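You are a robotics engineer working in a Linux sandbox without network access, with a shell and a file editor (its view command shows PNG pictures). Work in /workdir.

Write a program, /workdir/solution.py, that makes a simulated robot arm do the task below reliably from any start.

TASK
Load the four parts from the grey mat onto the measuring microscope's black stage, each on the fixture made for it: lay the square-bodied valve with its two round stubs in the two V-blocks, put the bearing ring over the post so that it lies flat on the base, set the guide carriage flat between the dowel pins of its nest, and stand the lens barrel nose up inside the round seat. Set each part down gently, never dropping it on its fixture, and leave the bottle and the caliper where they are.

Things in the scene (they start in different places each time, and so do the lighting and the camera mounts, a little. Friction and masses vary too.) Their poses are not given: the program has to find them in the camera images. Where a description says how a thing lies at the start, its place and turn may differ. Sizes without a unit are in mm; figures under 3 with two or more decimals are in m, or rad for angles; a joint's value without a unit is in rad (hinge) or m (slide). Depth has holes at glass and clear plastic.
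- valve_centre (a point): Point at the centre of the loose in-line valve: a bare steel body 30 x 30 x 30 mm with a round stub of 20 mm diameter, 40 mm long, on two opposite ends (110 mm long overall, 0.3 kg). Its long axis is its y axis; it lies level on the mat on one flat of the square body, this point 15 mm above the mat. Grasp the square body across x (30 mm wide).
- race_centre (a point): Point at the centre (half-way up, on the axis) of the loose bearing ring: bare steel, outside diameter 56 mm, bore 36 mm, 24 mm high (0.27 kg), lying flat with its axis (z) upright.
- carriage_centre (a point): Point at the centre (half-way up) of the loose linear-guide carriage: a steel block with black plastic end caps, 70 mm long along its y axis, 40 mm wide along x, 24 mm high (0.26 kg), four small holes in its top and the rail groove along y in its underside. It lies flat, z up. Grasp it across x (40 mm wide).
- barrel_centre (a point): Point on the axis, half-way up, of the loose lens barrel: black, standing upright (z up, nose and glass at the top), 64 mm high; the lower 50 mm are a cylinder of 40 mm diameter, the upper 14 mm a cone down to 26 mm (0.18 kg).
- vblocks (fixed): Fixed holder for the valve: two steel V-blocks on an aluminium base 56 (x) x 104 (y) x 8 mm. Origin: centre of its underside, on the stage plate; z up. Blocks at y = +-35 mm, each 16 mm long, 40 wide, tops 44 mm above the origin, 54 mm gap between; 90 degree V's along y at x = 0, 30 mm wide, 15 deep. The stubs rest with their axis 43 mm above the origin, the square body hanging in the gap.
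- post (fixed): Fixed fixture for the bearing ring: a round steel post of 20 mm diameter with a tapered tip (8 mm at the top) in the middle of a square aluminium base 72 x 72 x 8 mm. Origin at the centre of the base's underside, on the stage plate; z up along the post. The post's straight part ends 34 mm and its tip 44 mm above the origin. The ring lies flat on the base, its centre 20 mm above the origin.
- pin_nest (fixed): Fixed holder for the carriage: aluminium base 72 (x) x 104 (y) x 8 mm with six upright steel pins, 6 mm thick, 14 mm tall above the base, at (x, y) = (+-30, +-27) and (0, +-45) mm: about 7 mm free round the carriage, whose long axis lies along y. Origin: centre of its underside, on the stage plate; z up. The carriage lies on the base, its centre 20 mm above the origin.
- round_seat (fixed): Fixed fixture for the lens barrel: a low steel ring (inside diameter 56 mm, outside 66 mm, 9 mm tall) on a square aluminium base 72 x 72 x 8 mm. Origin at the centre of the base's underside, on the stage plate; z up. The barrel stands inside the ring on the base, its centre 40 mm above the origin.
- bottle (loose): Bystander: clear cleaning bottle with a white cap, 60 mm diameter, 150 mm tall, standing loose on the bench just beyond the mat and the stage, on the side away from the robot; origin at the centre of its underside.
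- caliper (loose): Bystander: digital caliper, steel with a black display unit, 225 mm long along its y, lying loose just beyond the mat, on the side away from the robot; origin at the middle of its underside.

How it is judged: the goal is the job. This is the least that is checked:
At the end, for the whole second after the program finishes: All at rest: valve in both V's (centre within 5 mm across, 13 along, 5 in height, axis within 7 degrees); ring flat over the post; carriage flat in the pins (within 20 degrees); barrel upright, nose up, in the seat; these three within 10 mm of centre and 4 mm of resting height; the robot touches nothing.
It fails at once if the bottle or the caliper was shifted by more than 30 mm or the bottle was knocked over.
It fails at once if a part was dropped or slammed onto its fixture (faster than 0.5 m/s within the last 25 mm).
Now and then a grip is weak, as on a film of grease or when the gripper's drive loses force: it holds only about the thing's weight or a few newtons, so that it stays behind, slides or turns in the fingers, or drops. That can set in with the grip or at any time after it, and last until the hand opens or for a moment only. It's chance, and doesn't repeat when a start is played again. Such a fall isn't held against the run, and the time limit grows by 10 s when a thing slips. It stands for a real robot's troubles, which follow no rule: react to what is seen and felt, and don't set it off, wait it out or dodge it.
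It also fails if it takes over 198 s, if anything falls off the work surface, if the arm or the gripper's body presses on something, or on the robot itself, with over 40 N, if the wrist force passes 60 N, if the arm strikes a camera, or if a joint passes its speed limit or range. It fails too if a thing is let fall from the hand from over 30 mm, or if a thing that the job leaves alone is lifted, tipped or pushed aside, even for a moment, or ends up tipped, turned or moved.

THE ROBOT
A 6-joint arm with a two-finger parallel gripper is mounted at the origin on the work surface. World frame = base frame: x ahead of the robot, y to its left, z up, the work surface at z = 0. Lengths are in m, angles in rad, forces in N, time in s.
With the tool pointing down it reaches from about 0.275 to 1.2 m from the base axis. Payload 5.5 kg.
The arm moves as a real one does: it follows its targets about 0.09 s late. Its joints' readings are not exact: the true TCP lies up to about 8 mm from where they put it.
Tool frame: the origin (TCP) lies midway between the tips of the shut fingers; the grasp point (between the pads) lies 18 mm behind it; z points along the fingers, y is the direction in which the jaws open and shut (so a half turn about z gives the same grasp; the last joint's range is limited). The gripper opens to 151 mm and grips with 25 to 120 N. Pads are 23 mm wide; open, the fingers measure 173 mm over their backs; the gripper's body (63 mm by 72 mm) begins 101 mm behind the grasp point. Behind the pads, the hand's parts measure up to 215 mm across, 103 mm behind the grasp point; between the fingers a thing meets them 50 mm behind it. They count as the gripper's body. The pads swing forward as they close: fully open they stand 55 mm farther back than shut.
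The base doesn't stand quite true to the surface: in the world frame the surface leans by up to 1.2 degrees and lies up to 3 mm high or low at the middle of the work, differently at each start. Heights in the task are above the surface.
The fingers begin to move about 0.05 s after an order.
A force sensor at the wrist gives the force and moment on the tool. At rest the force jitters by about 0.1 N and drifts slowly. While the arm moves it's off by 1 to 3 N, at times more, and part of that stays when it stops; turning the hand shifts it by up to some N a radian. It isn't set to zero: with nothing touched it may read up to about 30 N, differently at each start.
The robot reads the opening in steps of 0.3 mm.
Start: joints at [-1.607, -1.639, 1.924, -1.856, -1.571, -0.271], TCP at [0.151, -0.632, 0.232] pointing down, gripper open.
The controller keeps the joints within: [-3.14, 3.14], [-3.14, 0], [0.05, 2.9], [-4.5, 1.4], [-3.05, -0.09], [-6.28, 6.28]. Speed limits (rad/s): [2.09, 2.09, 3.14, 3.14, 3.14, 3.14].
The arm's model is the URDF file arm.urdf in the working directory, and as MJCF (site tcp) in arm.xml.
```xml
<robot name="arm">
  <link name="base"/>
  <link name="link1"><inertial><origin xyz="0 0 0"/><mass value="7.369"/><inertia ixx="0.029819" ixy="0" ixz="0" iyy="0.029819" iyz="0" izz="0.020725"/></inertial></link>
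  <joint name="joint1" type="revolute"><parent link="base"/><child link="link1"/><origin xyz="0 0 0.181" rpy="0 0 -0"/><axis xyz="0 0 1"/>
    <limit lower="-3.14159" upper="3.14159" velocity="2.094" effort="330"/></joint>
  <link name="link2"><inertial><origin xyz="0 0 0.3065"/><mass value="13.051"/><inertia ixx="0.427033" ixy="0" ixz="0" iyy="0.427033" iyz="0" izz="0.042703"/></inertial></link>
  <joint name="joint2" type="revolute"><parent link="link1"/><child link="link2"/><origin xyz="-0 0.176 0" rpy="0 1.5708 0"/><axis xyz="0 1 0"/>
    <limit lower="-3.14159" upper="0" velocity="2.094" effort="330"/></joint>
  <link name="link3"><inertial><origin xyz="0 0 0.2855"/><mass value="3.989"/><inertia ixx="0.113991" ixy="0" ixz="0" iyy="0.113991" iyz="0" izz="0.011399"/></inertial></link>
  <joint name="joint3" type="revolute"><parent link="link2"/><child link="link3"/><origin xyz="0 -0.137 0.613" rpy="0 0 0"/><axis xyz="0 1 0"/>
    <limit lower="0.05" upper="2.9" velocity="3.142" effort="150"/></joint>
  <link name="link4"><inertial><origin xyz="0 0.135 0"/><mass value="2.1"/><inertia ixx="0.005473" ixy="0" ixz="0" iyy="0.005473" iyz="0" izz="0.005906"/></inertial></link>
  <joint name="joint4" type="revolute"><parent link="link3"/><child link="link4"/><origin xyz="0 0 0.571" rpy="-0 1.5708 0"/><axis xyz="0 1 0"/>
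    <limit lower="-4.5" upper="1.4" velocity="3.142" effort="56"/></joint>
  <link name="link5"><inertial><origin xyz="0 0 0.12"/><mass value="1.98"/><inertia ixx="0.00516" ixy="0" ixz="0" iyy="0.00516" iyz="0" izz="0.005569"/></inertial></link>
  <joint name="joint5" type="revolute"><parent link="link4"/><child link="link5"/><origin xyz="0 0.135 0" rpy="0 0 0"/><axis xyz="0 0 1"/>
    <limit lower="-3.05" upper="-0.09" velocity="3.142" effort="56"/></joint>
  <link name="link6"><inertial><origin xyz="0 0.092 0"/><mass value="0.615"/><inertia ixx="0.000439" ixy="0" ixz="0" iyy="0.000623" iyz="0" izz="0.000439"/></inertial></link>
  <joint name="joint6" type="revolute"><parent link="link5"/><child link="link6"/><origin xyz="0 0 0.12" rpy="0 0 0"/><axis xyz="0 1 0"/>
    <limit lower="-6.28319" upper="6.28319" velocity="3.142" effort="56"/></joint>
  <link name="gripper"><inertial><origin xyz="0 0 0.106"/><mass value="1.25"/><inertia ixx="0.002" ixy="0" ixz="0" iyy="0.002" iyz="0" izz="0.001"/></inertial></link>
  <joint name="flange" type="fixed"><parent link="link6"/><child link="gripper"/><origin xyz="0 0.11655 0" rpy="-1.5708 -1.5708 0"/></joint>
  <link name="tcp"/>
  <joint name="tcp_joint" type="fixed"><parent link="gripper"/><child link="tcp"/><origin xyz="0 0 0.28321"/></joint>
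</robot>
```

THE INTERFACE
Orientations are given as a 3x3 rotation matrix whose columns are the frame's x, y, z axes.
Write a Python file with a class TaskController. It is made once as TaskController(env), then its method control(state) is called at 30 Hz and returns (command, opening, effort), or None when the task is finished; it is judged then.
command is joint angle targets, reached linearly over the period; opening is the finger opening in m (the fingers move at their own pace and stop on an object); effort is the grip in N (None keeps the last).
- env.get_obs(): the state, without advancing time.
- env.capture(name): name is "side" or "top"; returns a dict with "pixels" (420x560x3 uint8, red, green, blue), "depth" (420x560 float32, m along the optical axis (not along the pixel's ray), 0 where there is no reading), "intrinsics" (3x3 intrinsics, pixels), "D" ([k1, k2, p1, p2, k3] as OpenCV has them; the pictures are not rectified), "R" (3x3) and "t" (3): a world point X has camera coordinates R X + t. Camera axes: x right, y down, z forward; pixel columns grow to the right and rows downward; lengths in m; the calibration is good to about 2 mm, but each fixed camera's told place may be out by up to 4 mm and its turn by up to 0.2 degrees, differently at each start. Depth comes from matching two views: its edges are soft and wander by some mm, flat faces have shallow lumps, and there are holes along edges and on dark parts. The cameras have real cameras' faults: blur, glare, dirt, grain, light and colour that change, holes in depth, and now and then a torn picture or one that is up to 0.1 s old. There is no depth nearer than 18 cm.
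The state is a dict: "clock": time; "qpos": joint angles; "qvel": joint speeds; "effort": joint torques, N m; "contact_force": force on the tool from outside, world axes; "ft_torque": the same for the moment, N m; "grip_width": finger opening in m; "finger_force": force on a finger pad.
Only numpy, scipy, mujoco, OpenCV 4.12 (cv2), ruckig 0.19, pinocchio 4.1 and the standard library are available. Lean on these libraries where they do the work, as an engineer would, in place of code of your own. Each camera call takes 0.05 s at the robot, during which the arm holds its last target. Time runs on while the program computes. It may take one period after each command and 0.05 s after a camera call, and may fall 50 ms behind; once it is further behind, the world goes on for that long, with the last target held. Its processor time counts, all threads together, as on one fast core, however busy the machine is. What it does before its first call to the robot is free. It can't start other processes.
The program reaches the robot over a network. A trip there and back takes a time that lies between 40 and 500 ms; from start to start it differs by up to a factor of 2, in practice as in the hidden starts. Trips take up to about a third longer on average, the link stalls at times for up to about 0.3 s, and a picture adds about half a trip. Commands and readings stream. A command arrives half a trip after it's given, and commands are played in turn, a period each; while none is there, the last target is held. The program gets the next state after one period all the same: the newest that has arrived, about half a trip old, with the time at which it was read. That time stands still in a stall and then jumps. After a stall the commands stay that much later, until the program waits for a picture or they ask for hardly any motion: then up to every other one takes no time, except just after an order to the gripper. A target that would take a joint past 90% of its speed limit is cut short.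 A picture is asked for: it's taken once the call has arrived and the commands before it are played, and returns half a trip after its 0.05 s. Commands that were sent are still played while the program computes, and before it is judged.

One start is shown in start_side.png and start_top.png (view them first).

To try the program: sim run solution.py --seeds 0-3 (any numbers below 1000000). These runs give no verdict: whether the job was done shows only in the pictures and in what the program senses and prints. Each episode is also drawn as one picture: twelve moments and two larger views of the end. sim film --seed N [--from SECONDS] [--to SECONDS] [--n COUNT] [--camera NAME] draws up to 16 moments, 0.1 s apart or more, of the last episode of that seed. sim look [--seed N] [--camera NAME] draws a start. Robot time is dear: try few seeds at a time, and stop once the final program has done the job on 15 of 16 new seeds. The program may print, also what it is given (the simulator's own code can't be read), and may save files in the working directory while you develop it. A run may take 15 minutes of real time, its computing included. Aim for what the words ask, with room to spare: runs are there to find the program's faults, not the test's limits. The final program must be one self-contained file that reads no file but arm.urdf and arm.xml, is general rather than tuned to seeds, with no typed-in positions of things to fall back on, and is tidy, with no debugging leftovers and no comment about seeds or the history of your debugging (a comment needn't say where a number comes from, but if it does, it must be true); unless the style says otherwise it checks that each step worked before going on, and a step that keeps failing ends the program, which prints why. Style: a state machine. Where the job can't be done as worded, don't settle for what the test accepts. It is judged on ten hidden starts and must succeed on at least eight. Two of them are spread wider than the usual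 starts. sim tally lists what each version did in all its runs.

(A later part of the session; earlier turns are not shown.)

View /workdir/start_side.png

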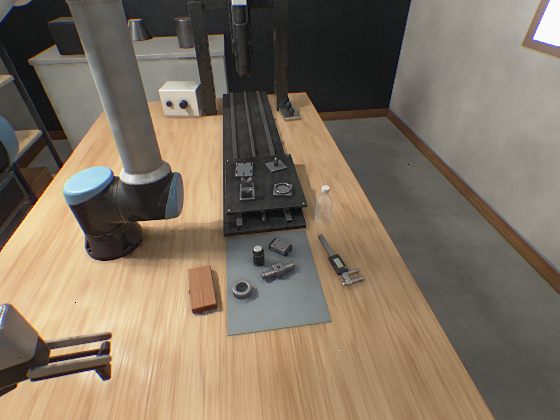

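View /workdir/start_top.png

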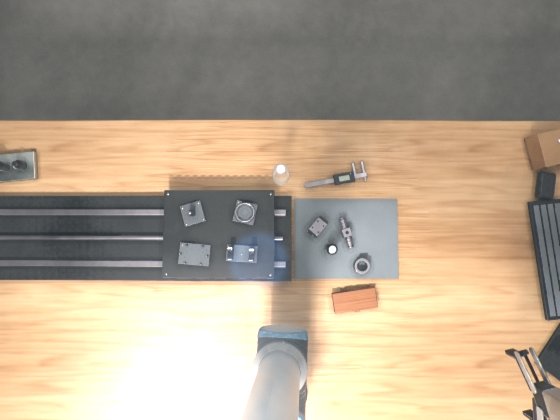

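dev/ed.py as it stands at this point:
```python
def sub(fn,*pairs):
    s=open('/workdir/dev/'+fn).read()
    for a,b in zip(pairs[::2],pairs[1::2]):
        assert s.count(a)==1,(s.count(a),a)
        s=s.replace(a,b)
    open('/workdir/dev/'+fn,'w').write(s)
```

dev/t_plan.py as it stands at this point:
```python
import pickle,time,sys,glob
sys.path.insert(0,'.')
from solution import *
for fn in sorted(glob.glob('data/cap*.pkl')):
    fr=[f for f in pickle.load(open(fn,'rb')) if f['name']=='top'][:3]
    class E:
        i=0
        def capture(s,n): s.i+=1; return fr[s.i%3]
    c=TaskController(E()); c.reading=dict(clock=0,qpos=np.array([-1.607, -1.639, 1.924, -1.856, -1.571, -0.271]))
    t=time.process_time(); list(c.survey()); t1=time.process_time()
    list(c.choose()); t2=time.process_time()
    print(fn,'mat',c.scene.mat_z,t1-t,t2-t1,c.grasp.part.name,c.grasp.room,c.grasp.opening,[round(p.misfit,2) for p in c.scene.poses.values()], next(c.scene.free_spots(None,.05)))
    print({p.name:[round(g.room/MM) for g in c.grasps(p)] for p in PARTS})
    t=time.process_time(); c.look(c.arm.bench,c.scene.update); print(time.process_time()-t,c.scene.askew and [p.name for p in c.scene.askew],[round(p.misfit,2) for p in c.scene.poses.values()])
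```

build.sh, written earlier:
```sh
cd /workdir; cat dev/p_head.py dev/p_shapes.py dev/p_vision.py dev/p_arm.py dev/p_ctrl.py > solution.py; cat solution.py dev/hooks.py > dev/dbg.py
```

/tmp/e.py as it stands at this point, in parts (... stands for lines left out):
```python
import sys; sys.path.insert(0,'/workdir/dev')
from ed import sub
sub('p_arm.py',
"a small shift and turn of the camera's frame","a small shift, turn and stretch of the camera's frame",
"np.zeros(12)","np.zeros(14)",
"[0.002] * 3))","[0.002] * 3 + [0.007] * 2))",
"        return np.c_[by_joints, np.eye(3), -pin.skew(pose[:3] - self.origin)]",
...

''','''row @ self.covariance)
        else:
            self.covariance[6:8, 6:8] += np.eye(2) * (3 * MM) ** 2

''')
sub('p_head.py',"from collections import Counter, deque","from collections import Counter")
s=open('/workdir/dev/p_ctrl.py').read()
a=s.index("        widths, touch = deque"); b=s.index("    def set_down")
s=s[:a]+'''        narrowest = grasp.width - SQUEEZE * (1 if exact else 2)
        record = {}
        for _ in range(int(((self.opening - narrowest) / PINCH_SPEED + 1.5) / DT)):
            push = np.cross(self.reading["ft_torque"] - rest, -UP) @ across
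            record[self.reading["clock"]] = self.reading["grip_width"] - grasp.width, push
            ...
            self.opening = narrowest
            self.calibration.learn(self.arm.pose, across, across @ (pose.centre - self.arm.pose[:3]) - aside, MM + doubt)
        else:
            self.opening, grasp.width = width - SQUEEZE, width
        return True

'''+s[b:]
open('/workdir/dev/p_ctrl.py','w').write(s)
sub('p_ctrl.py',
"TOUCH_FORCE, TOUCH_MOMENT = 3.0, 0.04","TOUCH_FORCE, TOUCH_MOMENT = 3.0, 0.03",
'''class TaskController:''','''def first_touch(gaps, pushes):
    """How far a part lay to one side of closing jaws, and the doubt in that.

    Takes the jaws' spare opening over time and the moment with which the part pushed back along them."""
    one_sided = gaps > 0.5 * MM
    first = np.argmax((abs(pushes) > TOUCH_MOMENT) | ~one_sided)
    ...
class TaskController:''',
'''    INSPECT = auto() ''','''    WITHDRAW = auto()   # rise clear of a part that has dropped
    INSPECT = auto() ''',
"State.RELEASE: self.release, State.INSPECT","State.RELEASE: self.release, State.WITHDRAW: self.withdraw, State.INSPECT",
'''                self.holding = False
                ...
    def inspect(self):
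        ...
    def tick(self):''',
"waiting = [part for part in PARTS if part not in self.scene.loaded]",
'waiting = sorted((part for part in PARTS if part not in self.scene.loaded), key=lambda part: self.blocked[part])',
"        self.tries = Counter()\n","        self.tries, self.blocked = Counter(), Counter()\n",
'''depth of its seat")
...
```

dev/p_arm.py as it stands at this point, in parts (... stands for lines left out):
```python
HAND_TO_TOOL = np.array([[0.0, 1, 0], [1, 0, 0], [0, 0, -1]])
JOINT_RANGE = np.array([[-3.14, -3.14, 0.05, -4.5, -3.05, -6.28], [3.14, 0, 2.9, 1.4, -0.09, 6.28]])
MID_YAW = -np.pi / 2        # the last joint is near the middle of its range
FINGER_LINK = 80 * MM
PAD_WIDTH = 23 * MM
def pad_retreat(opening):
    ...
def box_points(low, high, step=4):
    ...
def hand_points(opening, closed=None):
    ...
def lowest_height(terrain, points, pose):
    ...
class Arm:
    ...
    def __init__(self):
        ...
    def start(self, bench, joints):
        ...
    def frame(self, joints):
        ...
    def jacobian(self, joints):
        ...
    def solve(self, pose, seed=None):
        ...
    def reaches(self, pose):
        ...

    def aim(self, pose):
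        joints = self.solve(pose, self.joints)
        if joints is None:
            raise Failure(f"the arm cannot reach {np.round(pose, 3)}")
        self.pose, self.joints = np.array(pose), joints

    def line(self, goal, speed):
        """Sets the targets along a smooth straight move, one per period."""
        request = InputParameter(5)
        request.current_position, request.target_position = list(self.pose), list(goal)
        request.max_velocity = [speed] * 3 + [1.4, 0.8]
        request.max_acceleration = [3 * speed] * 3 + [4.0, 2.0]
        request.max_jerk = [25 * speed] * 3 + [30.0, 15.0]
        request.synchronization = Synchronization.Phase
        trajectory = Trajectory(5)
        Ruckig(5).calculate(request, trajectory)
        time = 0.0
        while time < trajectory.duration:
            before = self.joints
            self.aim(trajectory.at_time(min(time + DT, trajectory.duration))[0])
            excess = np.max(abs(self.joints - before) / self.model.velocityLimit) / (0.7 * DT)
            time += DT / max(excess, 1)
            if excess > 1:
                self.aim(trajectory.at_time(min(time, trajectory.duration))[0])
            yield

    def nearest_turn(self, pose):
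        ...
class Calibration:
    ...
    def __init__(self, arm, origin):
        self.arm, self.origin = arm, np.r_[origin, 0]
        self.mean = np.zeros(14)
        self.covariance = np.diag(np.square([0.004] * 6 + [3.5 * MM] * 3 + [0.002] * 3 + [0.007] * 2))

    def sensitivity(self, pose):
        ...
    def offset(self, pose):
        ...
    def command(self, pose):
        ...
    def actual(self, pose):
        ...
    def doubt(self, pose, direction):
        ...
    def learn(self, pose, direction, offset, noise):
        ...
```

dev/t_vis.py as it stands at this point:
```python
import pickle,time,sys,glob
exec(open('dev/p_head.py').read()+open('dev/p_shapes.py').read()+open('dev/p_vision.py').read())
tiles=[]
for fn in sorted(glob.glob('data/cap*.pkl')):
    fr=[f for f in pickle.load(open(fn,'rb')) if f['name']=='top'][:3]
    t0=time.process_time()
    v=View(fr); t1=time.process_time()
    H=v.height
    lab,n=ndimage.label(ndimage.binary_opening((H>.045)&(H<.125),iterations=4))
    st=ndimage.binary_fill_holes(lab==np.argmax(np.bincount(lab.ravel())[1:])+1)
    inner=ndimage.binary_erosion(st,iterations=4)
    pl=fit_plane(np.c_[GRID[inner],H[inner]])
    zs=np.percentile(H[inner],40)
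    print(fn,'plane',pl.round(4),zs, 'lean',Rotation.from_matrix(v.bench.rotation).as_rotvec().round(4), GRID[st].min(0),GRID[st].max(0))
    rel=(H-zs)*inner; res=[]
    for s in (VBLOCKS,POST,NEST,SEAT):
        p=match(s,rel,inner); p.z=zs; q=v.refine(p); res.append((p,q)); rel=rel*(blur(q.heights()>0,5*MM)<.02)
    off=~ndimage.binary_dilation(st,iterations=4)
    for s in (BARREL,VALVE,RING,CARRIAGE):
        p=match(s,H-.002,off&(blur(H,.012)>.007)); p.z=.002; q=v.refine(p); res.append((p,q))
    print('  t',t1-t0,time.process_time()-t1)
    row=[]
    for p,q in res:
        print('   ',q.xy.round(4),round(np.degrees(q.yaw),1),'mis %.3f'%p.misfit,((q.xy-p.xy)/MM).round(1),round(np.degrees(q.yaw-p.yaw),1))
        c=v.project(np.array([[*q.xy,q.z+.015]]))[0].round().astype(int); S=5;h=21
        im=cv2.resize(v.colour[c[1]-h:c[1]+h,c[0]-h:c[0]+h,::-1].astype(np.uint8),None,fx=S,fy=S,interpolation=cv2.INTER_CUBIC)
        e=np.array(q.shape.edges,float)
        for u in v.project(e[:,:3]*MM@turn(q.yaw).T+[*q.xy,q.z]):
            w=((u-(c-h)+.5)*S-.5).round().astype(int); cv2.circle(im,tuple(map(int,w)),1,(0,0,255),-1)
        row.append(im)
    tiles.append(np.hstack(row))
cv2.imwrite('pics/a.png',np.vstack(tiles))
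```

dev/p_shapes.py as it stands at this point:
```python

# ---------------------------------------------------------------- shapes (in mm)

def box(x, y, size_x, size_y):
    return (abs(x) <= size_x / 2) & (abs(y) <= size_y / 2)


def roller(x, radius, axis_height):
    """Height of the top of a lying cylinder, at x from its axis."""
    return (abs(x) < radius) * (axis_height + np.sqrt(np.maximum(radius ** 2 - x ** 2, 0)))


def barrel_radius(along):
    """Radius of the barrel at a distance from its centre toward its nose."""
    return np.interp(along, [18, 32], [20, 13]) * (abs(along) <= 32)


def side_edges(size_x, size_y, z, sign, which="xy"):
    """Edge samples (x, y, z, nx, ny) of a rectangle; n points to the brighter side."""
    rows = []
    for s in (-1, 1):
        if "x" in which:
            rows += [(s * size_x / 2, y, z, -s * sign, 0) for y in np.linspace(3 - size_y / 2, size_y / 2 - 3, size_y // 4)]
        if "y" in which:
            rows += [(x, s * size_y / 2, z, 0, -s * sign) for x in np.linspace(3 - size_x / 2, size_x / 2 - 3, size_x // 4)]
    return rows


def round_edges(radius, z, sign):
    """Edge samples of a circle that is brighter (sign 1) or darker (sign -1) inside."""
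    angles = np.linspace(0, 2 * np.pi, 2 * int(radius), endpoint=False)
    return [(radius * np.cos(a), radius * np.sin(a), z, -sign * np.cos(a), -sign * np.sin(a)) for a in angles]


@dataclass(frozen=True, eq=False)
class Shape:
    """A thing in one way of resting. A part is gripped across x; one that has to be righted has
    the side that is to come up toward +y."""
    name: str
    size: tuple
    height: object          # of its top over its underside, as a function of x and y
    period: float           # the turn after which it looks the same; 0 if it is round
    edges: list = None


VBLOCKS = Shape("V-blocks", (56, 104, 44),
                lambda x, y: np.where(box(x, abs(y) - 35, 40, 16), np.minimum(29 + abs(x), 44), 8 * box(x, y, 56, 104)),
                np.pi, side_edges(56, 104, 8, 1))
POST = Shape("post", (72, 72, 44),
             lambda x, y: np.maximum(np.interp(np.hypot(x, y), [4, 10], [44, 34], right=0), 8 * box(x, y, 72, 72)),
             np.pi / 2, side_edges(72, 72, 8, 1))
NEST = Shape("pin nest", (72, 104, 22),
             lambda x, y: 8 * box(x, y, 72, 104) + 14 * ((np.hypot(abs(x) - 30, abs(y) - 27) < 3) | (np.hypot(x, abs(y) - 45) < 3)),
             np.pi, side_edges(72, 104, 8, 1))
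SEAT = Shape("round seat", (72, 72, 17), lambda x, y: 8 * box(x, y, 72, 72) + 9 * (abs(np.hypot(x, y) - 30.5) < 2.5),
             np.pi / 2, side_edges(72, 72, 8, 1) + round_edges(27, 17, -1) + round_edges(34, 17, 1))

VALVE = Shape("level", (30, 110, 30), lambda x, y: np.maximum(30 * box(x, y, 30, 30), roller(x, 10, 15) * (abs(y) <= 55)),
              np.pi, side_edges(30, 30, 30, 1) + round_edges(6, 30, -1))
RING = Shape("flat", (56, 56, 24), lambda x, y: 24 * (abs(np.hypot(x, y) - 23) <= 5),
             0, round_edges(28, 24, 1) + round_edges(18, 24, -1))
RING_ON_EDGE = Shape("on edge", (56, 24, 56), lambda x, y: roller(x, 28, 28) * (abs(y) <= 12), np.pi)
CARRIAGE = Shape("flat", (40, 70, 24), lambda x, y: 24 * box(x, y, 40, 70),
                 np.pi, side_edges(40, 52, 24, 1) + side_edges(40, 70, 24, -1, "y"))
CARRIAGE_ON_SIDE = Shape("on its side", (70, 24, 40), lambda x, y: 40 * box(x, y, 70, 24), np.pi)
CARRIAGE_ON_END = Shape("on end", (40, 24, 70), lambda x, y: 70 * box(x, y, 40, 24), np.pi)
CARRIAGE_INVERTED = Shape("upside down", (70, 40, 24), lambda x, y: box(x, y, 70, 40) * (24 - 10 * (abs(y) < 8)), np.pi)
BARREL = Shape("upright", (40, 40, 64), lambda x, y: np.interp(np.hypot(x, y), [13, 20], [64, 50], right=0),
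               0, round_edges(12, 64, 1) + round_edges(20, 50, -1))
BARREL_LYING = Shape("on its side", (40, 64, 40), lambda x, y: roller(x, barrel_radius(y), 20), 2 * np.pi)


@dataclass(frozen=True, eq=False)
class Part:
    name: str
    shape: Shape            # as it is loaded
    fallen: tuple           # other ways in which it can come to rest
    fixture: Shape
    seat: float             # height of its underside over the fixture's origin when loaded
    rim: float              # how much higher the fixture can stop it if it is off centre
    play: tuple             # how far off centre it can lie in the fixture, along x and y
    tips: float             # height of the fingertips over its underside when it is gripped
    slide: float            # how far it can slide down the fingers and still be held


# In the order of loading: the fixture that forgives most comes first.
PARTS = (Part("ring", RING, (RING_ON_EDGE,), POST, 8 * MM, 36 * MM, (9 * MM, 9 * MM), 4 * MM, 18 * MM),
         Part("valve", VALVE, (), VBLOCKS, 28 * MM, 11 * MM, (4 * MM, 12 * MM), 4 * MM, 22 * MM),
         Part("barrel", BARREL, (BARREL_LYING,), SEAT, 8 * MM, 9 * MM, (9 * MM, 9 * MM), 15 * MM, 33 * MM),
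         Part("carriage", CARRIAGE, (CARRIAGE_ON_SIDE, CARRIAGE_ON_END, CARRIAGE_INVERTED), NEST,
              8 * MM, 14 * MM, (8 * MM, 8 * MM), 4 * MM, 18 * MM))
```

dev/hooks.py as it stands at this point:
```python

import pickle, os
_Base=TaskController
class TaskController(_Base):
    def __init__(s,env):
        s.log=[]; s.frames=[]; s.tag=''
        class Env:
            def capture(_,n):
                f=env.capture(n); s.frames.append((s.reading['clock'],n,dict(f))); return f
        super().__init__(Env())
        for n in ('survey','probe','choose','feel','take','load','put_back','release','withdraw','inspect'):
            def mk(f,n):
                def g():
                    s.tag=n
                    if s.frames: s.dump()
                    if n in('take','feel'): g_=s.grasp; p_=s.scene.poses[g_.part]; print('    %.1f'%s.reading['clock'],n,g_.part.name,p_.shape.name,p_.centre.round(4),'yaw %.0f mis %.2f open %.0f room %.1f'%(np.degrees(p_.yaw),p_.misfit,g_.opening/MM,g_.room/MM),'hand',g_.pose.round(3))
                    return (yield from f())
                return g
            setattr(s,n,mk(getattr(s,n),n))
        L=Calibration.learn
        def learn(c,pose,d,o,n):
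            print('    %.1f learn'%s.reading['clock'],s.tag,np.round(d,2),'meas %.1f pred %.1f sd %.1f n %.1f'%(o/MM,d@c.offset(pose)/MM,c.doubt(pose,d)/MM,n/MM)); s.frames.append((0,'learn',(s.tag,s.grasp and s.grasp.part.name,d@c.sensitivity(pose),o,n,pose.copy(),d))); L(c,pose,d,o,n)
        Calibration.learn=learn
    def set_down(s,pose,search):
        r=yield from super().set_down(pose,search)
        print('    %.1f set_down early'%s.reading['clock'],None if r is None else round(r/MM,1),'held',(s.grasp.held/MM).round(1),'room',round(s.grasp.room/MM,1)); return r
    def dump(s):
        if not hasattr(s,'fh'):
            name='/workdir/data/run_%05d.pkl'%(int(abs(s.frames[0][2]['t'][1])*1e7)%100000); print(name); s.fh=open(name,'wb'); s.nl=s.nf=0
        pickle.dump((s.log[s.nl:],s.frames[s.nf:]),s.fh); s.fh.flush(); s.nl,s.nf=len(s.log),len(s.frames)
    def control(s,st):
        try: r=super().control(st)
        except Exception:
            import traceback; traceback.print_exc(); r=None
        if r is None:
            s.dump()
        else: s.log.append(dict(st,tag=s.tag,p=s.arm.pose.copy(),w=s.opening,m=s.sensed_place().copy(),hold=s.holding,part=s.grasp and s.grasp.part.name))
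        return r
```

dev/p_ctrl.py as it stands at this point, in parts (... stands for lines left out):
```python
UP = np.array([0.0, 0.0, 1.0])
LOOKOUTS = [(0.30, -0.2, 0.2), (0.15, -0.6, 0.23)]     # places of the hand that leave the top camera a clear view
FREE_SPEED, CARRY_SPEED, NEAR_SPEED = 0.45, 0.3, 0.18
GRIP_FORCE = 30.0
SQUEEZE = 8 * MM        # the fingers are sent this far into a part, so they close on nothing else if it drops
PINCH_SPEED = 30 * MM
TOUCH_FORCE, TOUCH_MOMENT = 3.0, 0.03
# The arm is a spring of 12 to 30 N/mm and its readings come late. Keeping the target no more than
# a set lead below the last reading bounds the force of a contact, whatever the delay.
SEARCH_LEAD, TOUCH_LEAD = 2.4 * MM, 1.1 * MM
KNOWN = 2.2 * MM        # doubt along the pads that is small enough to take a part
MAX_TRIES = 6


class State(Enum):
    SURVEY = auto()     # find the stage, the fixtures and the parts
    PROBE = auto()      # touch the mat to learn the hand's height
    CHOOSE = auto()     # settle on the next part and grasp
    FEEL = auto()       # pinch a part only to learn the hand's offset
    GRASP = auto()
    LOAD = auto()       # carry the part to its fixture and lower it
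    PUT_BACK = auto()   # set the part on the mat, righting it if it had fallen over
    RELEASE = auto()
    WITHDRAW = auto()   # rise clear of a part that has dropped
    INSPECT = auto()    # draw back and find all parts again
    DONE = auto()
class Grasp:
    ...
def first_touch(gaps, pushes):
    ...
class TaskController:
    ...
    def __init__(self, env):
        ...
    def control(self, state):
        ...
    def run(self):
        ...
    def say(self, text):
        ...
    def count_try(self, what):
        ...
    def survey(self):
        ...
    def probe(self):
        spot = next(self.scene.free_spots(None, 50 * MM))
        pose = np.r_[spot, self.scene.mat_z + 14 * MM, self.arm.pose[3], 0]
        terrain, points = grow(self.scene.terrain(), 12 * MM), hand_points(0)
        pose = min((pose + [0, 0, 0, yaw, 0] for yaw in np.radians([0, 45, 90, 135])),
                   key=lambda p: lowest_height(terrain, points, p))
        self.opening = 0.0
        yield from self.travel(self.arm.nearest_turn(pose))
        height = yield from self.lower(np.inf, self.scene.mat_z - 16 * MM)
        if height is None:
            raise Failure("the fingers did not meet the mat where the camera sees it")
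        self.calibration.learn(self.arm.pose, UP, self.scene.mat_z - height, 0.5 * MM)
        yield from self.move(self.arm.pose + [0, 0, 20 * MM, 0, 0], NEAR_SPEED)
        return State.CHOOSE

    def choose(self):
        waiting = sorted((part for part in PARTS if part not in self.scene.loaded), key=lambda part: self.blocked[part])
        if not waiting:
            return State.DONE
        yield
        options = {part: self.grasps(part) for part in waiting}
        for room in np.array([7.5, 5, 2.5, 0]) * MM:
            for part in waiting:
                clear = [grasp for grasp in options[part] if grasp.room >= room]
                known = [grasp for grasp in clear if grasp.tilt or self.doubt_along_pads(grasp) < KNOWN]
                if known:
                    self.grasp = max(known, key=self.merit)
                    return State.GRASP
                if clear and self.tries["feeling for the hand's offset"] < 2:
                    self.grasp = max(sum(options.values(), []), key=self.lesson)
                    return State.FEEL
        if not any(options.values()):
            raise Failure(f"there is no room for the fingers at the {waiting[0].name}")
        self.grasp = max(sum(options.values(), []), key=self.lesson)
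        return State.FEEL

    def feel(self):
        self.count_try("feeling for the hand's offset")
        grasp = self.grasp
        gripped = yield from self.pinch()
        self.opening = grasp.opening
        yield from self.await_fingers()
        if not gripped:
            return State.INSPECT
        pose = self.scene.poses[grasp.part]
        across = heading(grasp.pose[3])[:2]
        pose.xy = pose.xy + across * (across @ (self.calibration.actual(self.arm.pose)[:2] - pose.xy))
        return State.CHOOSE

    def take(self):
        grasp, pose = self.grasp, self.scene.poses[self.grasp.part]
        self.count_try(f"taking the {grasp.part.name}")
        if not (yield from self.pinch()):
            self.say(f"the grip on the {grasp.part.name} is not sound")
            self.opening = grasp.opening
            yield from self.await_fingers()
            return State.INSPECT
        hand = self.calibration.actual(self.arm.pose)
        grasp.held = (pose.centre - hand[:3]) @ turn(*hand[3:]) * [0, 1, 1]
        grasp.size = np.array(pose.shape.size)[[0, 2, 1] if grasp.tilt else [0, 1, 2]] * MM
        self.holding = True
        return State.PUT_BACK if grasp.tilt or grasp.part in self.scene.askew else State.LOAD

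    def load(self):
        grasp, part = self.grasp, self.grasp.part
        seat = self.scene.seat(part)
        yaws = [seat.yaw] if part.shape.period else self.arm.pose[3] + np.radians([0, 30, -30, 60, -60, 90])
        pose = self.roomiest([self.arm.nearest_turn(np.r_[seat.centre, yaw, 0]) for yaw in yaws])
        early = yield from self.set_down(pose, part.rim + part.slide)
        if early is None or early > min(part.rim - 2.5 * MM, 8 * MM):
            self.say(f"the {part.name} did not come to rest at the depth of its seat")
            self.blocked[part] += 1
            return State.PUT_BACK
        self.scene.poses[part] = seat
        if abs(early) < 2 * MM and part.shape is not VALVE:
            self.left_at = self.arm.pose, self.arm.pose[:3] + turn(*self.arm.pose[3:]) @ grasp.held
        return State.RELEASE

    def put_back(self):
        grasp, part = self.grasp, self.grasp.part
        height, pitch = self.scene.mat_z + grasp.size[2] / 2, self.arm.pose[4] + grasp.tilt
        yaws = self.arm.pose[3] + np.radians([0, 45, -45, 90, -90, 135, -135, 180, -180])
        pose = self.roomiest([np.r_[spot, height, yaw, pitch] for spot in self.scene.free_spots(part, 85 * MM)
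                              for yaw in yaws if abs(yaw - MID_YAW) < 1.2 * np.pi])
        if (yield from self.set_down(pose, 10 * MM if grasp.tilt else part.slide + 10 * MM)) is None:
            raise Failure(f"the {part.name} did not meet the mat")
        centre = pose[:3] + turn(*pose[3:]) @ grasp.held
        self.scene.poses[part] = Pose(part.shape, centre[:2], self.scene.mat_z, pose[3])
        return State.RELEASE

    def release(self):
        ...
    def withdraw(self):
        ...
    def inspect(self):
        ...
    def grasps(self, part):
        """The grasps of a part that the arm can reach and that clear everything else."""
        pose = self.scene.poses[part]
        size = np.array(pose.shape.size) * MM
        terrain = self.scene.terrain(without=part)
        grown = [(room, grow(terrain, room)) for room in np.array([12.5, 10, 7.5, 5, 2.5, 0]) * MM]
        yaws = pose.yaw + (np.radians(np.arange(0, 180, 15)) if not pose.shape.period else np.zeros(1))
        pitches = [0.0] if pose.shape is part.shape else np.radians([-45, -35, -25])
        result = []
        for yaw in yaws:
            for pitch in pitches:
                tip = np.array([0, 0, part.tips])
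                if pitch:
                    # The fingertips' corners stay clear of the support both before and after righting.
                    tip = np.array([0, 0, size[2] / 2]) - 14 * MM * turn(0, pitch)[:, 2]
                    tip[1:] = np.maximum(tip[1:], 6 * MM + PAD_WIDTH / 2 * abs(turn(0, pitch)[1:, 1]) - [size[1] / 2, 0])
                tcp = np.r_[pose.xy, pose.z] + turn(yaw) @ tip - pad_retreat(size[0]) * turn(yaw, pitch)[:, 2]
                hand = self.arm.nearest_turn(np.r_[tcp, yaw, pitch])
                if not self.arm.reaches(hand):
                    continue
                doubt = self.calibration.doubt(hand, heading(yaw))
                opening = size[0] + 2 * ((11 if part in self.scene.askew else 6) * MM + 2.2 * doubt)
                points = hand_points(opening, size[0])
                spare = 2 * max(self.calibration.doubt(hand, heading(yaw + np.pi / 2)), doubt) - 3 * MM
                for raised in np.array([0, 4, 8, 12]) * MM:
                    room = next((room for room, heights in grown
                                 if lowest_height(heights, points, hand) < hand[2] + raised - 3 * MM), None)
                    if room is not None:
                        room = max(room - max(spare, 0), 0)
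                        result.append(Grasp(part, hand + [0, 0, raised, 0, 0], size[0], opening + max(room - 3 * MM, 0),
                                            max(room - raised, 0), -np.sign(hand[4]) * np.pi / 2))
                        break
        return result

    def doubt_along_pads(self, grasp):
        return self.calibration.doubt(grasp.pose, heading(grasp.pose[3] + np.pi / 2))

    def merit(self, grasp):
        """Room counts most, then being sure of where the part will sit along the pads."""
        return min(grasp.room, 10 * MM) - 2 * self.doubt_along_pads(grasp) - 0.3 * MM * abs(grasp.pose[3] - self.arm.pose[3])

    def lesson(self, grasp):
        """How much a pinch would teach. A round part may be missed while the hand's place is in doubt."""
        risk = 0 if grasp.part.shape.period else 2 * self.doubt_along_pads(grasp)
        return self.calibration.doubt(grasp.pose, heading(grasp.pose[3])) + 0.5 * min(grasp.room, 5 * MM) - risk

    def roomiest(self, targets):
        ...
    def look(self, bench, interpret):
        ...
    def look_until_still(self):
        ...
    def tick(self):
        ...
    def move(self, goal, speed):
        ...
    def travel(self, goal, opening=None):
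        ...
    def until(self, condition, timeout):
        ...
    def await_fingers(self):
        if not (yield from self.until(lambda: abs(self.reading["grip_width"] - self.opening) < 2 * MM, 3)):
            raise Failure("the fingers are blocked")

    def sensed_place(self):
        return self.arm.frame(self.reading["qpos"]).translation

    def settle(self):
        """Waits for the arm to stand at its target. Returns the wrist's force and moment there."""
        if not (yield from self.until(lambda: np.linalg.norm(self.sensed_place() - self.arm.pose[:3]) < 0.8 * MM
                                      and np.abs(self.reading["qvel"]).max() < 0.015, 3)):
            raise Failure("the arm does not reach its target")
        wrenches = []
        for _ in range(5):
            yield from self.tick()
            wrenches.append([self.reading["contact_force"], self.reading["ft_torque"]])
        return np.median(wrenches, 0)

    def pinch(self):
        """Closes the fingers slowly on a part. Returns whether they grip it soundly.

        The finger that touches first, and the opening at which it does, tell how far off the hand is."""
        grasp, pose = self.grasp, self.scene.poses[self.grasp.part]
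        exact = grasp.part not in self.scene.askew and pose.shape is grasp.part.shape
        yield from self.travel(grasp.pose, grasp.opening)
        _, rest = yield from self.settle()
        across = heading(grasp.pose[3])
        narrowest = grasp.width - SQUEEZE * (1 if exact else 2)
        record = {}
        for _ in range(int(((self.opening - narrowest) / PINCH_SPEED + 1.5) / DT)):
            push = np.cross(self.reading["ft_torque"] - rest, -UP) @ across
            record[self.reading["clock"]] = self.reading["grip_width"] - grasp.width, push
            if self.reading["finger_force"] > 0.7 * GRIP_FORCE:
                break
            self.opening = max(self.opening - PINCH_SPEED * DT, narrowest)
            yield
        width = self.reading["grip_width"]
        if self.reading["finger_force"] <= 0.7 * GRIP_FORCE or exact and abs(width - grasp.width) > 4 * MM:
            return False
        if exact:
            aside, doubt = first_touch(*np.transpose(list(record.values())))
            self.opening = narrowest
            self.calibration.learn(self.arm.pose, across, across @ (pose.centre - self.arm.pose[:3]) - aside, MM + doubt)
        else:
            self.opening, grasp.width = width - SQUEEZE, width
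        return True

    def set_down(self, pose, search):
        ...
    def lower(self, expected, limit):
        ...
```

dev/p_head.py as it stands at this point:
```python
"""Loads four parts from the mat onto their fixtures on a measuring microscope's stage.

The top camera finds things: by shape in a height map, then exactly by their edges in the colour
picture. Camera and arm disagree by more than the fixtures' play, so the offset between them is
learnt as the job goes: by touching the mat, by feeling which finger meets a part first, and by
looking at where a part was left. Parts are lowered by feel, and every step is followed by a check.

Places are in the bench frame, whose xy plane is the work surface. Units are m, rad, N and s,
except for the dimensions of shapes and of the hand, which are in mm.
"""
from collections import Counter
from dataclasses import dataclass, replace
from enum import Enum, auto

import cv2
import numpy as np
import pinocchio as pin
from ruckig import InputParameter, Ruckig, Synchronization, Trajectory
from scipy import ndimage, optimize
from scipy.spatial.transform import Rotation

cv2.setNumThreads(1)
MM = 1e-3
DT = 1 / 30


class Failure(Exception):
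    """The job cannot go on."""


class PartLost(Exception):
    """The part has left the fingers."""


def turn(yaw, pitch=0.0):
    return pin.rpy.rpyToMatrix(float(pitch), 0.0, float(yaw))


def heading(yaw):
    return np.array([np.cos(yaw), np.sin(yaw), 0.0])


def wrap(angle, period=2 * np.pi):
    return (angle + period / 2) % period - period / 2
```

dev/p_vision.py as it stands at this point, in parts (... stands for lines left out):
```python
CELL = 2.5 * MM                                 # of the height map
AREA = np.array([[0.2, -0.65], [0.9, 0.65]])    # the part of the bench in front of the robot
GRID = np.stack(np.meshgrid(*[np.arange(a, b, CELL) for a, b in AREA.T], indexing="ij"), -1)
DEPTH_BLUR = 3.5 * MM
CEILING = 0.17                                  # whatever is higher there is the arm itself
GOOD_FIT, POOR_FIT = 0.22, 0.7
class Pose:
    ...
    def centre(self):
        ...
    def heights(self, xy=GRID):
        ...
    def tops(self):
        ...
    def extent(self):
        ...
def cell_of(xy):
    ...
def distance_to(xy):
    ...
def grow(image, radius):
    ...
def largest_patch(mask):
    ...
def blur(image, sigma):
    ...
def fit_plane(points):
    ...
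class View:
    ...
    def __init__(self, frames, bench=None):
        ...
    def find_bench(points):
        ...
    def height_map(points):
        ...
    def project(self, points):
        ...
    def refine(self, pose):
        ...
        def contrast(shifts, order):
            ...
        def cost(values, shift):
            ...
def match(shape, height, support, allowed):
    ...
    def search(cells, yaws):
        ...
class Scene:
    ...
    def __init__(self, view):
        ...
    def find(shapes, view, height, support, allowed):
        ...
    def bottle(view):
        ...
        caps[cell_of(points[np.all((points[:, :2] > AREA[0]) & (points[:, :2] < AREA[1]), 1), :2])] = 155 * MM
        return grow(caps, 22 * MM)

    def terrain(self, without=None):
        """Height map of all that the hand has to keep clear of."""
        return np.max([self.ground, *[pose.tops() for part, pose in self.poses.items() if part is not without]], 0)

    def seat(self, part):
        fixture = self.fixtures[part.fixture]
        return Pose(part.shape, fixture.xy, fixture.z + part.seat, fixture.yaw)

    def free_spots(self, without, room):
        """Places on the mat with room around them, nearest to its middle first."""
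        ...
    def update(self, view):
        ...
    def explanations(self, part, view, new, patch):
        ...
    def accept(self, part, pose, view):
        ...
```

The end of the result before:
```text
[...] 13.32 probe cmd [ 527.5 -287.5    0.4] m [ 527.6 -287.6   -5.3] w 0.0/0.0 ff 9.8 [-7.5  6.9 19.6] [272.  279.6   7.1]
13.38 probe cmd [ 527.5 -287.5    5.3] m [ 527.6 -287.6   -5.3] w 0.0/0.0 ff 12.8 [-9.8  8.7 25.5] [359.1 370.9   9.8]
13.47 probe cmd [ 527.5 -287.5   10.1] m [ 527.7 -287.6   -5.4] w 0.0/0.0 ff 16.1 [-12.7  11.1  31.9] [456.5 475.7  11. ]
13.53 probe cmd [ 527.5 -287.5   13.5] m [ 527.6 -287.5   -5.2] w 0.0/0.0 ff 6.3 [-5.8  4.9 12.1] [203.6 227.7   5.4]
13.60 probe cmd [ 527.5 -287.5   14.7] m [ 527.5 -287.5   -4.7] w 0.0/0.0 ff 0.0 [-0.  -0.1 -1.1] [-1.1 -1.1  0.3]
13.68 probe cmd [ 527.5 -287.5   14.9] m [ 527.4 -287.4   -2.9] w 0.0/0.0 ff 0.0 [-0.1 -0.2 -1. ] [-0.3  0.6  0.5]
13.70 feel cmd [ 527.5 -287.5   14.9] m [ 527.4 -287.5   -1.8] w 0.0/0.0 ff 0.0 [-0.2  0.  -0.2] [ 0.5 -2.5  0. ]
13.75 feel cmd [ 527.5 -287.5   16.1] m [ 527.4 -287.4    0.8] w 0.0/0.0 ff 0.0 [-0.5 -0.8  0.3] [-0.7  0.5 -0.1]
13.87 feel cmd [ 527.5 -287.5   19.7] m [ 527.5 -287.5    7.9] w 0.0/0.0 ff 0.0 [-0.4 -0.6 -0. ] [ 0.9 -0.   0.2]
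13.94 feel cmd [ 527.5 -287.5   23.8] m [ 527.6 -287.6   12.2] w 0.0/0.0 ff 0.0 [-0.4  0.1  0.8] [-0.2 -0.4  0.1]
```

```bash
cd /workdir; cat > /tmp/e.py <<'E'
import sys; sys.path.insert(0,'/workdir/dev')
from ed import sub
sub('p_arm.py',
"self.mean = np.zeros(14)","self.mean = np.r_[np.zeros(13), 0.008]      # the stretch along y that this cell showed in trials",
"[0.004] * 6 + [3.5 * MM] * 3 + [0.002] * 3 + [0.007] * 2","[0.003] * 6 + [4 * MM] * 3 + [0.002] * 3 + [0.004] * 2")
sub('p_shapes.py',
"VBLOCKS, 28 * MM, 11 * MM, (4 * MM, 12 * MM), 4 * MM, 22 * MM)","VBLOCKS, 28 * MM, 8 * MM, (4 * MM, 12 * MM), 4 * MM, 20 * MM)")
s=open('/workdir/dev/p_ctrl.py').read()
a=s.index("    def set_down")
s=s[:a]+'''    def set_down(self, pose, search, lead):
        """Lowers the held part by feel from a height above a pose. Returns how far above the pose it stopped."""
        yield from self.travel(pose + [0, 0, search + 2 * MM, 0, 0])
        expected = self.calibration.command(pose)[2]
        height = yield from self.lower(expected, expected - 10 * MM, lead)
        return None if height is None else height - expected

    def lower(self, expected, limit, search_lead):
        """Goes down until a contact stops the hand. Returns the height of it, or None if there is none.

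        A part that touches early is pressed lightly, so that it comes level if it has turned in the fingers."""
        rest, _ = yield from self.settle()
        sag = self.sensed_height() - self.arm.pose[2]
        progress = np.inf, 0.0
        while True:
            height, clock = self.sensed_height() - sag, self.reading["clock"]
            force = self.reading["contact_force"] - rest
            touching = force[2] > TOUCH_FORCE
            if not touching or height < progress[0] - 0.3 * MM:
                progress = height, clock
            if touching and (height < expected + 3 * MM or np.linalg.norm(force) > PRESS_FORCE or clock > progress[1] + 1):
                self.arm.aim_at_height(height)
                return height
            if height < limit:
                return None
            lead = np.clip(height - expected - 2.5 * MM, TOUCH_LEAD, min(search_lead, 1.5 * TOUCH_LEAD) if touching else search_lead)
            self.arm.aim_at_height(max(self.arm.pose[2] - lead / 0.3 * DT, height - lead))
            yield from self.tick()
'''
a=s.index("        grown = [(room"); b=s.index("    def doubt_along_pads")
s=s[:a]+'''        grown = [(room, grow(terrain, room)) for room in np.arange(8, -1, -1) * CELL]
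        yaws = pose.yaw + (np.radians(np.arange(0, 180, 15)) if not pose.shape.period else np.zeros(1))
        pitches = [0.0] if pose.shape is part.shape else np.radians([-45, -35, -25])
        result = []
        for yaw, pitch in product(yaws, pitches):
            tip = np.array([0, 0, part.tips])
            if pitch:
                # The fingertips' corners stay clear of the support both before and after righting.
                tip = np.array([0, 0, size[2] / 2]) - 14 * MM * turn(0, pitch)[:, 2]
                tip[1:] = np.maximum(tip[1:], 6 * MM + PAD_WIDTH / 2 * abs(turn(0, pitch)[1:, 1]) - [size[1] / 2, 0])
            tcp = np.r_[pose.xy, pose.z] + turn(yaw) @ tip - pad_retreat(size[0]) * turn(yaw, pitch)[:, 2]
            hand = self.arm.nearest_turn(np.r_[tcp, yaw, pitch])
            if self.arm.reaches(hand):
                result += self.fit_fingers(part, hand, grown)
        return result

    def fit_fingers(self, part, hand, grown):
        """For each height of the hand at which the fingers fit round a part, the grasp with the most room."""
        width = self.scene.poses[part].shape.size[0] * MM
        doubt_across, doubt_along = [self.calibration.doubt(hand, axis) for axis in turn(hand[3]).T[:2]]
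        least_gap = 2 * doubt_across + (2 if self.scene.exact(part) else 6) * MM
        best = {}
        for gap in np.array([10, 7.5, 5, 2.5]) * MM:
            opening = width + 2 * (least_gap + gap)
            points = hand_points(opening, width)
            floors = [(room, lowest_height(heights, points, hand) + 3 * MM) for room, heights in grown]
            for raised in np.array([0, 4, 8, 12]) * MM:
                outside = next((room for room, floor in floors if floor < hand[2] + raised), None)
                if outside is not None:
                    room = min(gap, outside + MM - 2 * max(doubt_across, doubt_along)) - raised
                    if raised not in best or room > best[raised].room:
                        best[raised] = Grasp(part, hand + [0, 0, raised, 0, 0], width, opening, room, -np.sign(hand[4]) * np.pi / 2)
        return list(best.values())

'''+s[b:]
open('/workdir/dev/p_ctrl.py','w').write(s)
sub('p_head.py',"from enum import Enum, auto\n","from enum import Enum, auto\nfrom itertools import product\n")
sub('p_arm.py',"    def line(self, goal, speed):",'''    def aim_at_height(self, height):
        self.aim(np.r_[self.pose[:2], height, self.pose[3:]])

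    def line(self, goal, speed):''')
sub('p_vision.py',"    def seat(self, part):",'''    def exact(self, part):
        """Whether a part rests level and the right way up, so that its pose is known well."""
        return part not in self.askew and self.poses[part].shape is part.shape

    def seat(self, part):''')
sub('p_ctrl.py',
"TOUCH_FORCE, TOUCH_MOMENT = 3.0, 0.03","TOUCH_FORCE, PRESS_FORCE, TOUCH_MOMENT = 3.0, 18.0, 0.03",
'''# The arm is a spring of 12 to 30 N/mm and its readings come late. Keeping the target no more than
# a set lead below the last reading bounds the force of a contact, whatever the delay.
SEARCH_LEAD, TOUCH_LEAD = 2.4 * MM, 1.1 * MM''',
'''# The arm is a stiff spring and its readings come late. Keeping the target no more than a set lead
# below the last reading bounds the force of a contact, whatever the delay. A part on a flat meets
# about 15 N/mm, the fingertips on the mat 30 N/mm, and a stub on the flank of a V up to 50 N/mm.
FLAT_LEAD, FLANK_LEAD, TOUCH_LEAD = 2.3 * MM, 1.2 * MM, 0.9 * MM''',
"self.lower(np.inf, self.scene.mat_z - 16 * MM)","self.lower(np.inf, self.scene.mat_z - 16 * MM, TOUCH_LEAD)",
"self.set_down(pose, part.rim + part.slide)","self.set_down(pose, part.rim + part.slide, FLANK_LEAD if part.fixture is VBLOCKS else FLAT_LEAD)",
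"else part.slide + 10 * MM)) is None","else part.slide + 10 * MM, FLAT_LEAD)) is None",
"if abs(early) < 2 * MM and","if abs(early) < 3 * MM and",
"np.array([7.5, 5, 2.5, 0]) * MM:\n            for part","np.array([7, 4.5, 2, 0, -np.inf]) * MM:\n            for part",
"exact = grasp.part not in self.scene.askew and pose.shape is grasp.part.shape","exact = self.scene.exact(grasp.part)",
"State.PUT_BACK if grasp.tilt or grasp.part in self.scene.askew else State.LOAD","State.LOAD if self.scene.exact(grasp.part) else State.PUT_BACK",
"+ 0.5 * min(grasp.room, 5 * MM) - risk","+ 0.3 * min(grasp.room, 5 * MM) + min(grasp.room, 0) - risk",
"return min(grasp.room, 10 * MM) - 2","return grasp.room - 2",
'''    def settle(self):''','''    def sensed_height(self):
        return self.sensed_place()[2]

    def settle(self):''')
sub('hooks.py',"def set_down(s,pose,search):","def set_down(s,*a):","set_down(pose,search)\n","set_down(*a)\n")
E
python3 /tmp/e.py; sh dev/build.sh; OMP_NUM_THREADS=1 python3 dev/t_plan.py | cut -c1-400
cat > dev/stage1.py <<'E'
_B2=TaskController
class TaskController(_B2):
    """lays parts over by the righting move, then lets the program recover"""
    def choose(s):
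        if not hasattr(s,'todo'): s.todo=list(TODO)
        if s.tries["feeling for the hand's offset"]>=2 and s.todo:
            name,shape,dyaw=s.todo.pop(0)
            part=[p for p in PARTS if p.name==name][0]; p=s.scene.poses[part]
            if p.shape is not part.shape and shape is None: shape=p.shape
            fake=replace(p,shape=shape,yaw=p.yaw+dyaw); best=None
            for k in (np.arange(0,6.28,.4) if name!='carriage' else (0,np.pi)):
                s.scene.poses[part]=replace(fake,yaw=fake.yaw+k)
                for g in s.grasps(part):
                    if best is None or g.room>best[0].room: best=g,s.scene.poses[part]
            s.grasp,s.scene.poses[part]=best
            return State.GRASP
        if not s.todo and STOP: return State.DONE
        if s.tries["feeling for the hand's offset"]<2:
            s.grasp=max(sum([s.grasps(p) for p in PARTS],[]),key=s.lesson); return State.FEEL
        return (yield from super().choose())
    def look(s,b,f):
        r=super().look(b,f); s.env.capture('side'); return r
B_=replace(BARREL,period=2*np.pi); R_=replace(RING,period=np.pi); CS=replace(CARRIAGE_INVERTED); CE=replace(CARRIAGE)
E
(cat dev/dbg.py dev/stage1.py; echo "TODO=[('barrel',B_,0),('carriage',CS,np.pi/2)]; STOP=False") > dev/dbg2.py; sim run dev/dbg2.py --seeds 9-10 | grep -v learn
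```

```text
data/cap0.pkl mat 0.0027083242312073708 0.6354917919999999 0.27893184399999993 carriage 0.01 0.08287553420767074 [0.12, 0.05, 0.07, 0.05] [ 0.5275 -0.2875]
{'ring': [2, -2, -6, -10, 4, 0, -4, -8, 10, 6, 2, -2, 10, 6, 2, -2, 10, 6, 2, -2, 10, 6, 2, -2, 10, 6, 2, -2, 10, 6, 2, -2, 10, 6, 2, -2, 8, 3, -1, -4, 2, -2, -6, -10, 2, -2, -6, -10], 'valve': [-1, -2, -6, -7], 'barrel': [10, 6, 2, -2, 10, 6, 2, -2, 10, 6, 2, -2, 10, 6, 2, -2, 10, 6, 2, -2, 10, 6, 2, -2, 10, 6, 2, -2, 10, 6, 2, -2, 10, 6, 2, -2, 10, 6, 2, -2, 10, 6, 2, -2, 10, 6, 2, -2], 'carriag
0.29747300099999996 set() [0.09, 0.03, 0.05, 0.03]
data/cap1.pkl mat 0.0026813973672688007 0.6320362829999997 0.2802059210000003 valve 0.01 0.07301851828577016 [0.11, 0.05, 0.1, 0.05] [ 0.5    -0.2125]
{'ring': [4, 0, -4, -8, 10, 6, 2, -2, 10, 6, 2, -2, 10, 6, 2, -2, 10, 6, 2, -2, 10, 6, 2, -2, 10, 6, 2, -2, 9, 5, 1, -3, 6, 2, -2, -6, 4, 0, -4, -8, 1, -3, -7, -11, 2, -2, -6, -10], 'valve': [10, 6, 2, -2], 'barrel': [10, 6, 2, -2, 10, 6, 2, -2, 10, 6, 2, -2, 10, 6, 2, -2, 10, 6, 2, -2, 10, 6, 2, -2, 10, 6, 2, -2, 10, 6, 2, -2, 9, 5, 2, -2, 9, 5, 1, -2, 8, 3, 1, -2, 10, 6, 2, -2], 'carriage': [10,
0.2934418160000001 set() [0.06, 0.04, 0.07, 0.03]
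data/cap2.pkl mat 0.002078917808830738 0.6172770030000003 0.2758212329999994 carriage 0.01 0.08339509350716089 [0.1, 0.07, 0.03, 0.06] [ 0.475 -0.22 ]
{'ring': [5, 3, 2, -2, 4, 1, 2, -2, 9, 5, 2, -2, 5, 1, -3, -6, 2, -2, -6, -7, 2, -2, -6, -10, -1, -5, -6, -10, -1, -5, -6, -10, 1, -3, -6, -10, 6, 2, -1, -3, 9, 6, 2, -2, 4, 1, 2, -2], 'valve': [10, 6, 2, -2], 'barrel': [10, 6, 2, -2, 10, 6, 2, -2, 10, 6, 2, -2, 10, 6, 2, -2, 8, 3, 1, -2, 8, 3, 1, -2, 8, 3, 1, -2, 9, 6, 2, -2, 10, 6, 2, -2, 10, 6, 2, -2, 10, 6, 2, -2, 10, 6, 2, -2], 'carriage': [1
0.293777489 set() [0.07, 0.03, 0.02, 0.04]
data/cap3.pkl mat 0.0023805880919098854 0.6284036959999995 0.2806610900000006 valve 0.01 0.07347123824113563 [0.17, 0.05, 0.09, 0.03] [ 0.565 -0.195]
{'ring': [10, 6, 2, -2, 10, 6, 2, -2, 10, 6, 2, -2, 10, 6, 2, -2, 10, 6, 2, -2, 10, 6, 2, -2, 10, 6, 2, -2, 10, 6, 2, -2, 10, 6, 2, -2, 10, 6, 2, -2, 10, 6, 2, -2, 10, 6, 2, -2], 'valve': [10, 6, 2, -2], 'barrel': [10, 6, 2, -2, 10, 6, 2, -2, 10, 6, 2, -2, 10, 6, 2, -2, 6, 5, 2, -2, 4, 1, 2, -2, 5, 3, 2, -2, 4, 1, 2, -2, 6, 3, 2, -2, 9, 6, 2, -2, 10, 6, 2, -2, 10, 6, 2, -2], 'carriage': [10, 6, 2,
0.30088362700000015 set() [0.11, 0.05, 0.07, 0.03]
data/cap4.pkl mat 0.002337218029424548 0.6256927599999997 0.2789875290000001 carriage 0.01 0.08279920861982489 [0.2, 0.06, 0.02, 0.02] [ 0.505 -0.23 ]
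{'ring': [10, 6, 2, -2, 8, 3, 1, -2, 8, 5, 2, -2, 8, 5, 2, -2, 10, 6, 2, -2, 10, 6, 2, -2, 10, 6, 2, -2, 10, 6, 2, -2, 10, 6, 2, -2, 10, 6, 2, -2, 10, 6, 2, -2, 10, 6, 2, -2], 'valve': [10, 6, 2, -2], 'barrel': [10, 6, 2, -2, 10, 6, 2, -2, 10, 6, 2, -2, 6, 5, 2, -2, 2, 0, 2, -2, 1, 0, 2, -2, 2, 0, 2, -2, 1, -2, 2, -2, 1, 1, 2, -2, 4, 2, 2, -2, 9, 6, 2, -2, 10, 6, 2, -2], 'carriage': [10, 6, 2, -2]
0.2990973860000006 set() [0.13, 0.05, 0.02, 0.03]
data/cap5.pkl mat 0.002658209763467312 0.6745414300000006 0.3081417249999987 valve 0.01 0.07280538827755431 [0.2, 0.06, 0.05, 0.05] [ 0.515 -0.24 ]
{'ring': [10, 6, 2, -2, 10, 6, 2, -2, 10, 6, 2, -2, 5, 1, -3, -7, 2, -2, -6, -10, 2, -2, -6, -10, 4, 0, -4, -8, 2, -2, -6, -10, 6, 2, -2, -6, 10, 6, 2, -2, 10, 6, 2, -2, 10, 6, 2, -2], 'valve': [10, 6, 2, -2], 'barrel': [10, 6, 2, -2, 10, 6, 2, -2, 10, 6, 2, -2, 10, 6, 2, -2, 10, 6, 2, -2, 10, 6, 2, -2, 10, 6, 2, -2, 8, 3, -1, -2, 8, 3, -1, -2, 9, 5, 1, -2, 10, 6, 2, -2, 10, 6, 2, -2], 'carriage':
0.31253943699999986 set() [0.09, 0.03, 0.04, 0.02]
seed 9: ran (178.97 s, 2.76 s of it while the program computed)
  peaks (forces smoothed over 0.04 s; joint_speed as a share of its limit): {'wrist_N': 24.8, 'joint_speed': 0.7}
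  printed:
    /workdir/data/run_09066.pkl
        14.8 feel carriage flat [ 0.483  -0.112   0.0144] yaw 124 mis 0.09 open 83 room 10.0 hand [ 4.830e-01 -1.120e-01  4.000e-03 -4.126e+00  0.000e+00]
        20.6 feel barrel upright [ 0.6299 -0.3018  0.0344] yaw 0 mis 0.09 open 82 room 6.0 hand [ 0.63  -0.302  0.019 -2.618  0.   ]
        27.1 take barrel upright [ 0.6356 -0.2985  0.0344] yaw 0 mis 0.09 open 77 room 10.0 hand [ 0.636 -0.306  0.023 -3.142  0.785]
    [ 33.5 s] the barrel slipped from the fingers in PUT_BACK
    [ 36.1 s] the barrel lies upright at [ 0.639 -0.331  0.034]
        36.1 take carriage upside down [ 0.4861 -0.1164  0.0144] yaw 214 mis 0.04 open 108 room 10.0 hand [ 0.48  -0.107  0.011 -2.557 -0.785]
        51.7 set_down early 0.1 held [-0.   5.6 10.7] room 10.0
    [ 54.4 s] the carriage lies on its side at [ 0.638 -0.228  0.022]
        56.7 take ring flat [ 0.4919 -0.3446  0.0144] yaw 0 mis 0.08 open 86 room 10.0 hand [ 4.920e-01 -3.450e-01  1.000e-03 -1.571e+00  0.000e+00]
        77.3 set_down early 1.0 held [ 0.   0.  13.1] room 10.0
    [ 80.0 s] the ring is on the post, 1.4 mm off centre
        82.5 take valve level [ 0.5041 -0.2142  0.0174] yaw 117 mis 0.03 open 57 room 10.0 hand [ 0.504 -0.214  0.005 -1.094  0.   ]
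        102.4 set_down early 0.2 held [-0.  -0.  12.4] room 10.0
    [105.1 s] the valve is on the V-blocks, 0.4 mm off centre
        107.4 take barrel upright [ 0.6388 -0.3312  0.0344] yaw 0 mis 0.12 open 69 room 10.0 hand [ 0.639 -0.331  0.015  0.524  0.   ]
        126.6 set_down early 0.5 held [ 0.   0.  19.6] room 10.0
    [129.4 s] the barrel is on the round seat, 1.3 mm off centre
        131.8 take carriage on its side [ 0.6375 -0.2275  0.0224] yaw 43 mis 0.07 open 105 room 10.0 hand [ 0.637 -0.227  0.006  0.75  -0.436]
        142.0 set_down early 3.9 held [ 0.  -7.9 14.5] room 10.0
    [144.9 s] the carriage lies flat at [ 0.526 -0.243  0.014]
        147.2 take carriage flat [ 0.5263 -0.2425  0.0144] yaw 134 mis 0.03 open 67 room 10.0 hand [ 0.526 -0.243  0.004 -0.811  0.   ]
    [152.9 s] the carriage slipped from the fingers in LOAD
    [154.7 s] the carriage lies flat at [ 0.527 -0.242  0.014]
        157.1 take carriage flat [ 0.5266 -0.2424  0.0144] yaw 134 mis 0.03 open 67 room 10.0 hand [ 0.527 -0.242  0.004 -0.807  0.   ]
        172.6 set_down early 0.6 held [-0.   0.  10.5] room 10.0
    [175.1 s] the carriage is on the pin nest, 0.8 mm off centre
    [175.1 s] all four parts are on their fixtures
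seed 10: ran (164.62 s, 2.95 s of it while the program computed)
  peaks (forces smoothed over 0.04 s; joint_speed as a share of its limit): {'wrist_N': 18.17, 'joint_speed': 0.7}
  printed:
    /workdir/data/run_08166.pkl
        12.9 feel valve level [ 0.5242 -0.1305  0.0173] yaw 167 mis 0.04 open 73 room 9.2 hand [ 0.524 -0.131  0.005 -3.361  0.   ]
        18.4 feel carriage flat [ 0.5415 -0.3665  0.0143] yaw 34 mis 0.05 open 79 room 6.0 hand [ 0.542 -0.366  0.008 -2.554  0.   ]
        23.8 take barrel upright [ 0.6223 -0.1779  0.0343] yaw 0 mis 0.06 open 77 room 10.0 hand [ 0.622 -0.186  0.023 -3.142  0.785]
        35.9 set_down early 3.0 held [ 0.   2.9 13.7] room 10.0
    [ 38.7 s] the barrel lies on its side at [ 0.623 -0.16   0.022]
        38.7 take carriage upside down [ 0.5421 -0.3655  0.0143] yaw 124 mis 0.02 open 111 room 10.0 hand [ 0.552 -0.359  0.011 -4.118 -0.785]
    [ 45.5 s] the carriage slipped from the fingers in PUT_BACK
    [ 48.0 s] the carriage lies flat at [ 0.55  -0.382  0.014]
        50.2 take ring flat [ 0.5518 -0.2446  0.0143] yaw 0 mis 0.08 open 89 room 9.0 hand [ 5.520e-01 -2.450e-01  1.000e-03 -4.712e+00  0.000e+00]
        68.7 set_down early -0.7 held [-0.  -0.  13.1] room 9.0
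    [ 71.1 s] the ring is on the post, 1.8 mm off centre
        72.9 take valve level [ 0.5289 -0.1314  0.0173] yaw 166 mis 0.03 open 58 room 10.0 hand [ 0.529 -0.131  0.005 -3.382  0.   ]
        91.5 set_down early 0.1 held [ 0.  -0.  12.4] room 10.0
    [ 94.3 s] the valve is on the V-blocks, 1.0 mm off centre
        96.0 take barrel on its side [ 0.6225 -0.16    0.0223] yaw 180 mis 0.04 open 76 room 10.0 hand [ 0.623 -0.153  0.011 -3.142 -0.436]
    [101.3 s] the barrel slipped from the fingers in PUT_BACK
    [103.9 s] the barrel lies on its side at [ 0.623 -0.16   0.022]
        105.7 take barrel on its side [ 0.6225 -0.16    0.0223] yaw 184 mis 0.05 open 76 room 10.0 hand [ 0.622 -0.153  0.011 -3.072 -0.436]
        116.8 set_down early 2.3 held [ 0.   1.5 13.3] room 10.0
    [119.9 s] the barrel lies upright at [ 0.561 -0.227  0.034]
        121.8 take barrel upright [ 0.5606 -0.2271  0.0343] yaw 0 mis 0.04 open 68 room 10.0 hand [ 0.561 -0.227  0.015 -1.571  0.   ]
        139.2 set_down early -1.4 held [-0.  -0.  19.5] room 10.0
    [142.0 s] the barrel is on the round seat, 0.6 mm off centre
        143.8 take carriage flat [ 0.5506 -0.3822  0.0143] yaw 34 mis 0.03 open 68 room 10.0 hand [ 0.551 -0.382  0.004 -2.541  0.   ]
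        158.9 set_down early -0.4 held [ 0.  -0.  10.5] room 10.0
    [161.4 s] the carriage is on the pin nest, 2.1 mm off centre
    [161.4 s] all four parts are on their fixtures
seed 9 drawn, picture: /workdir/pics/film_20_9.png
seed 10 drawn, picture: /workdir/pics/film_20_10.png
2 run
```

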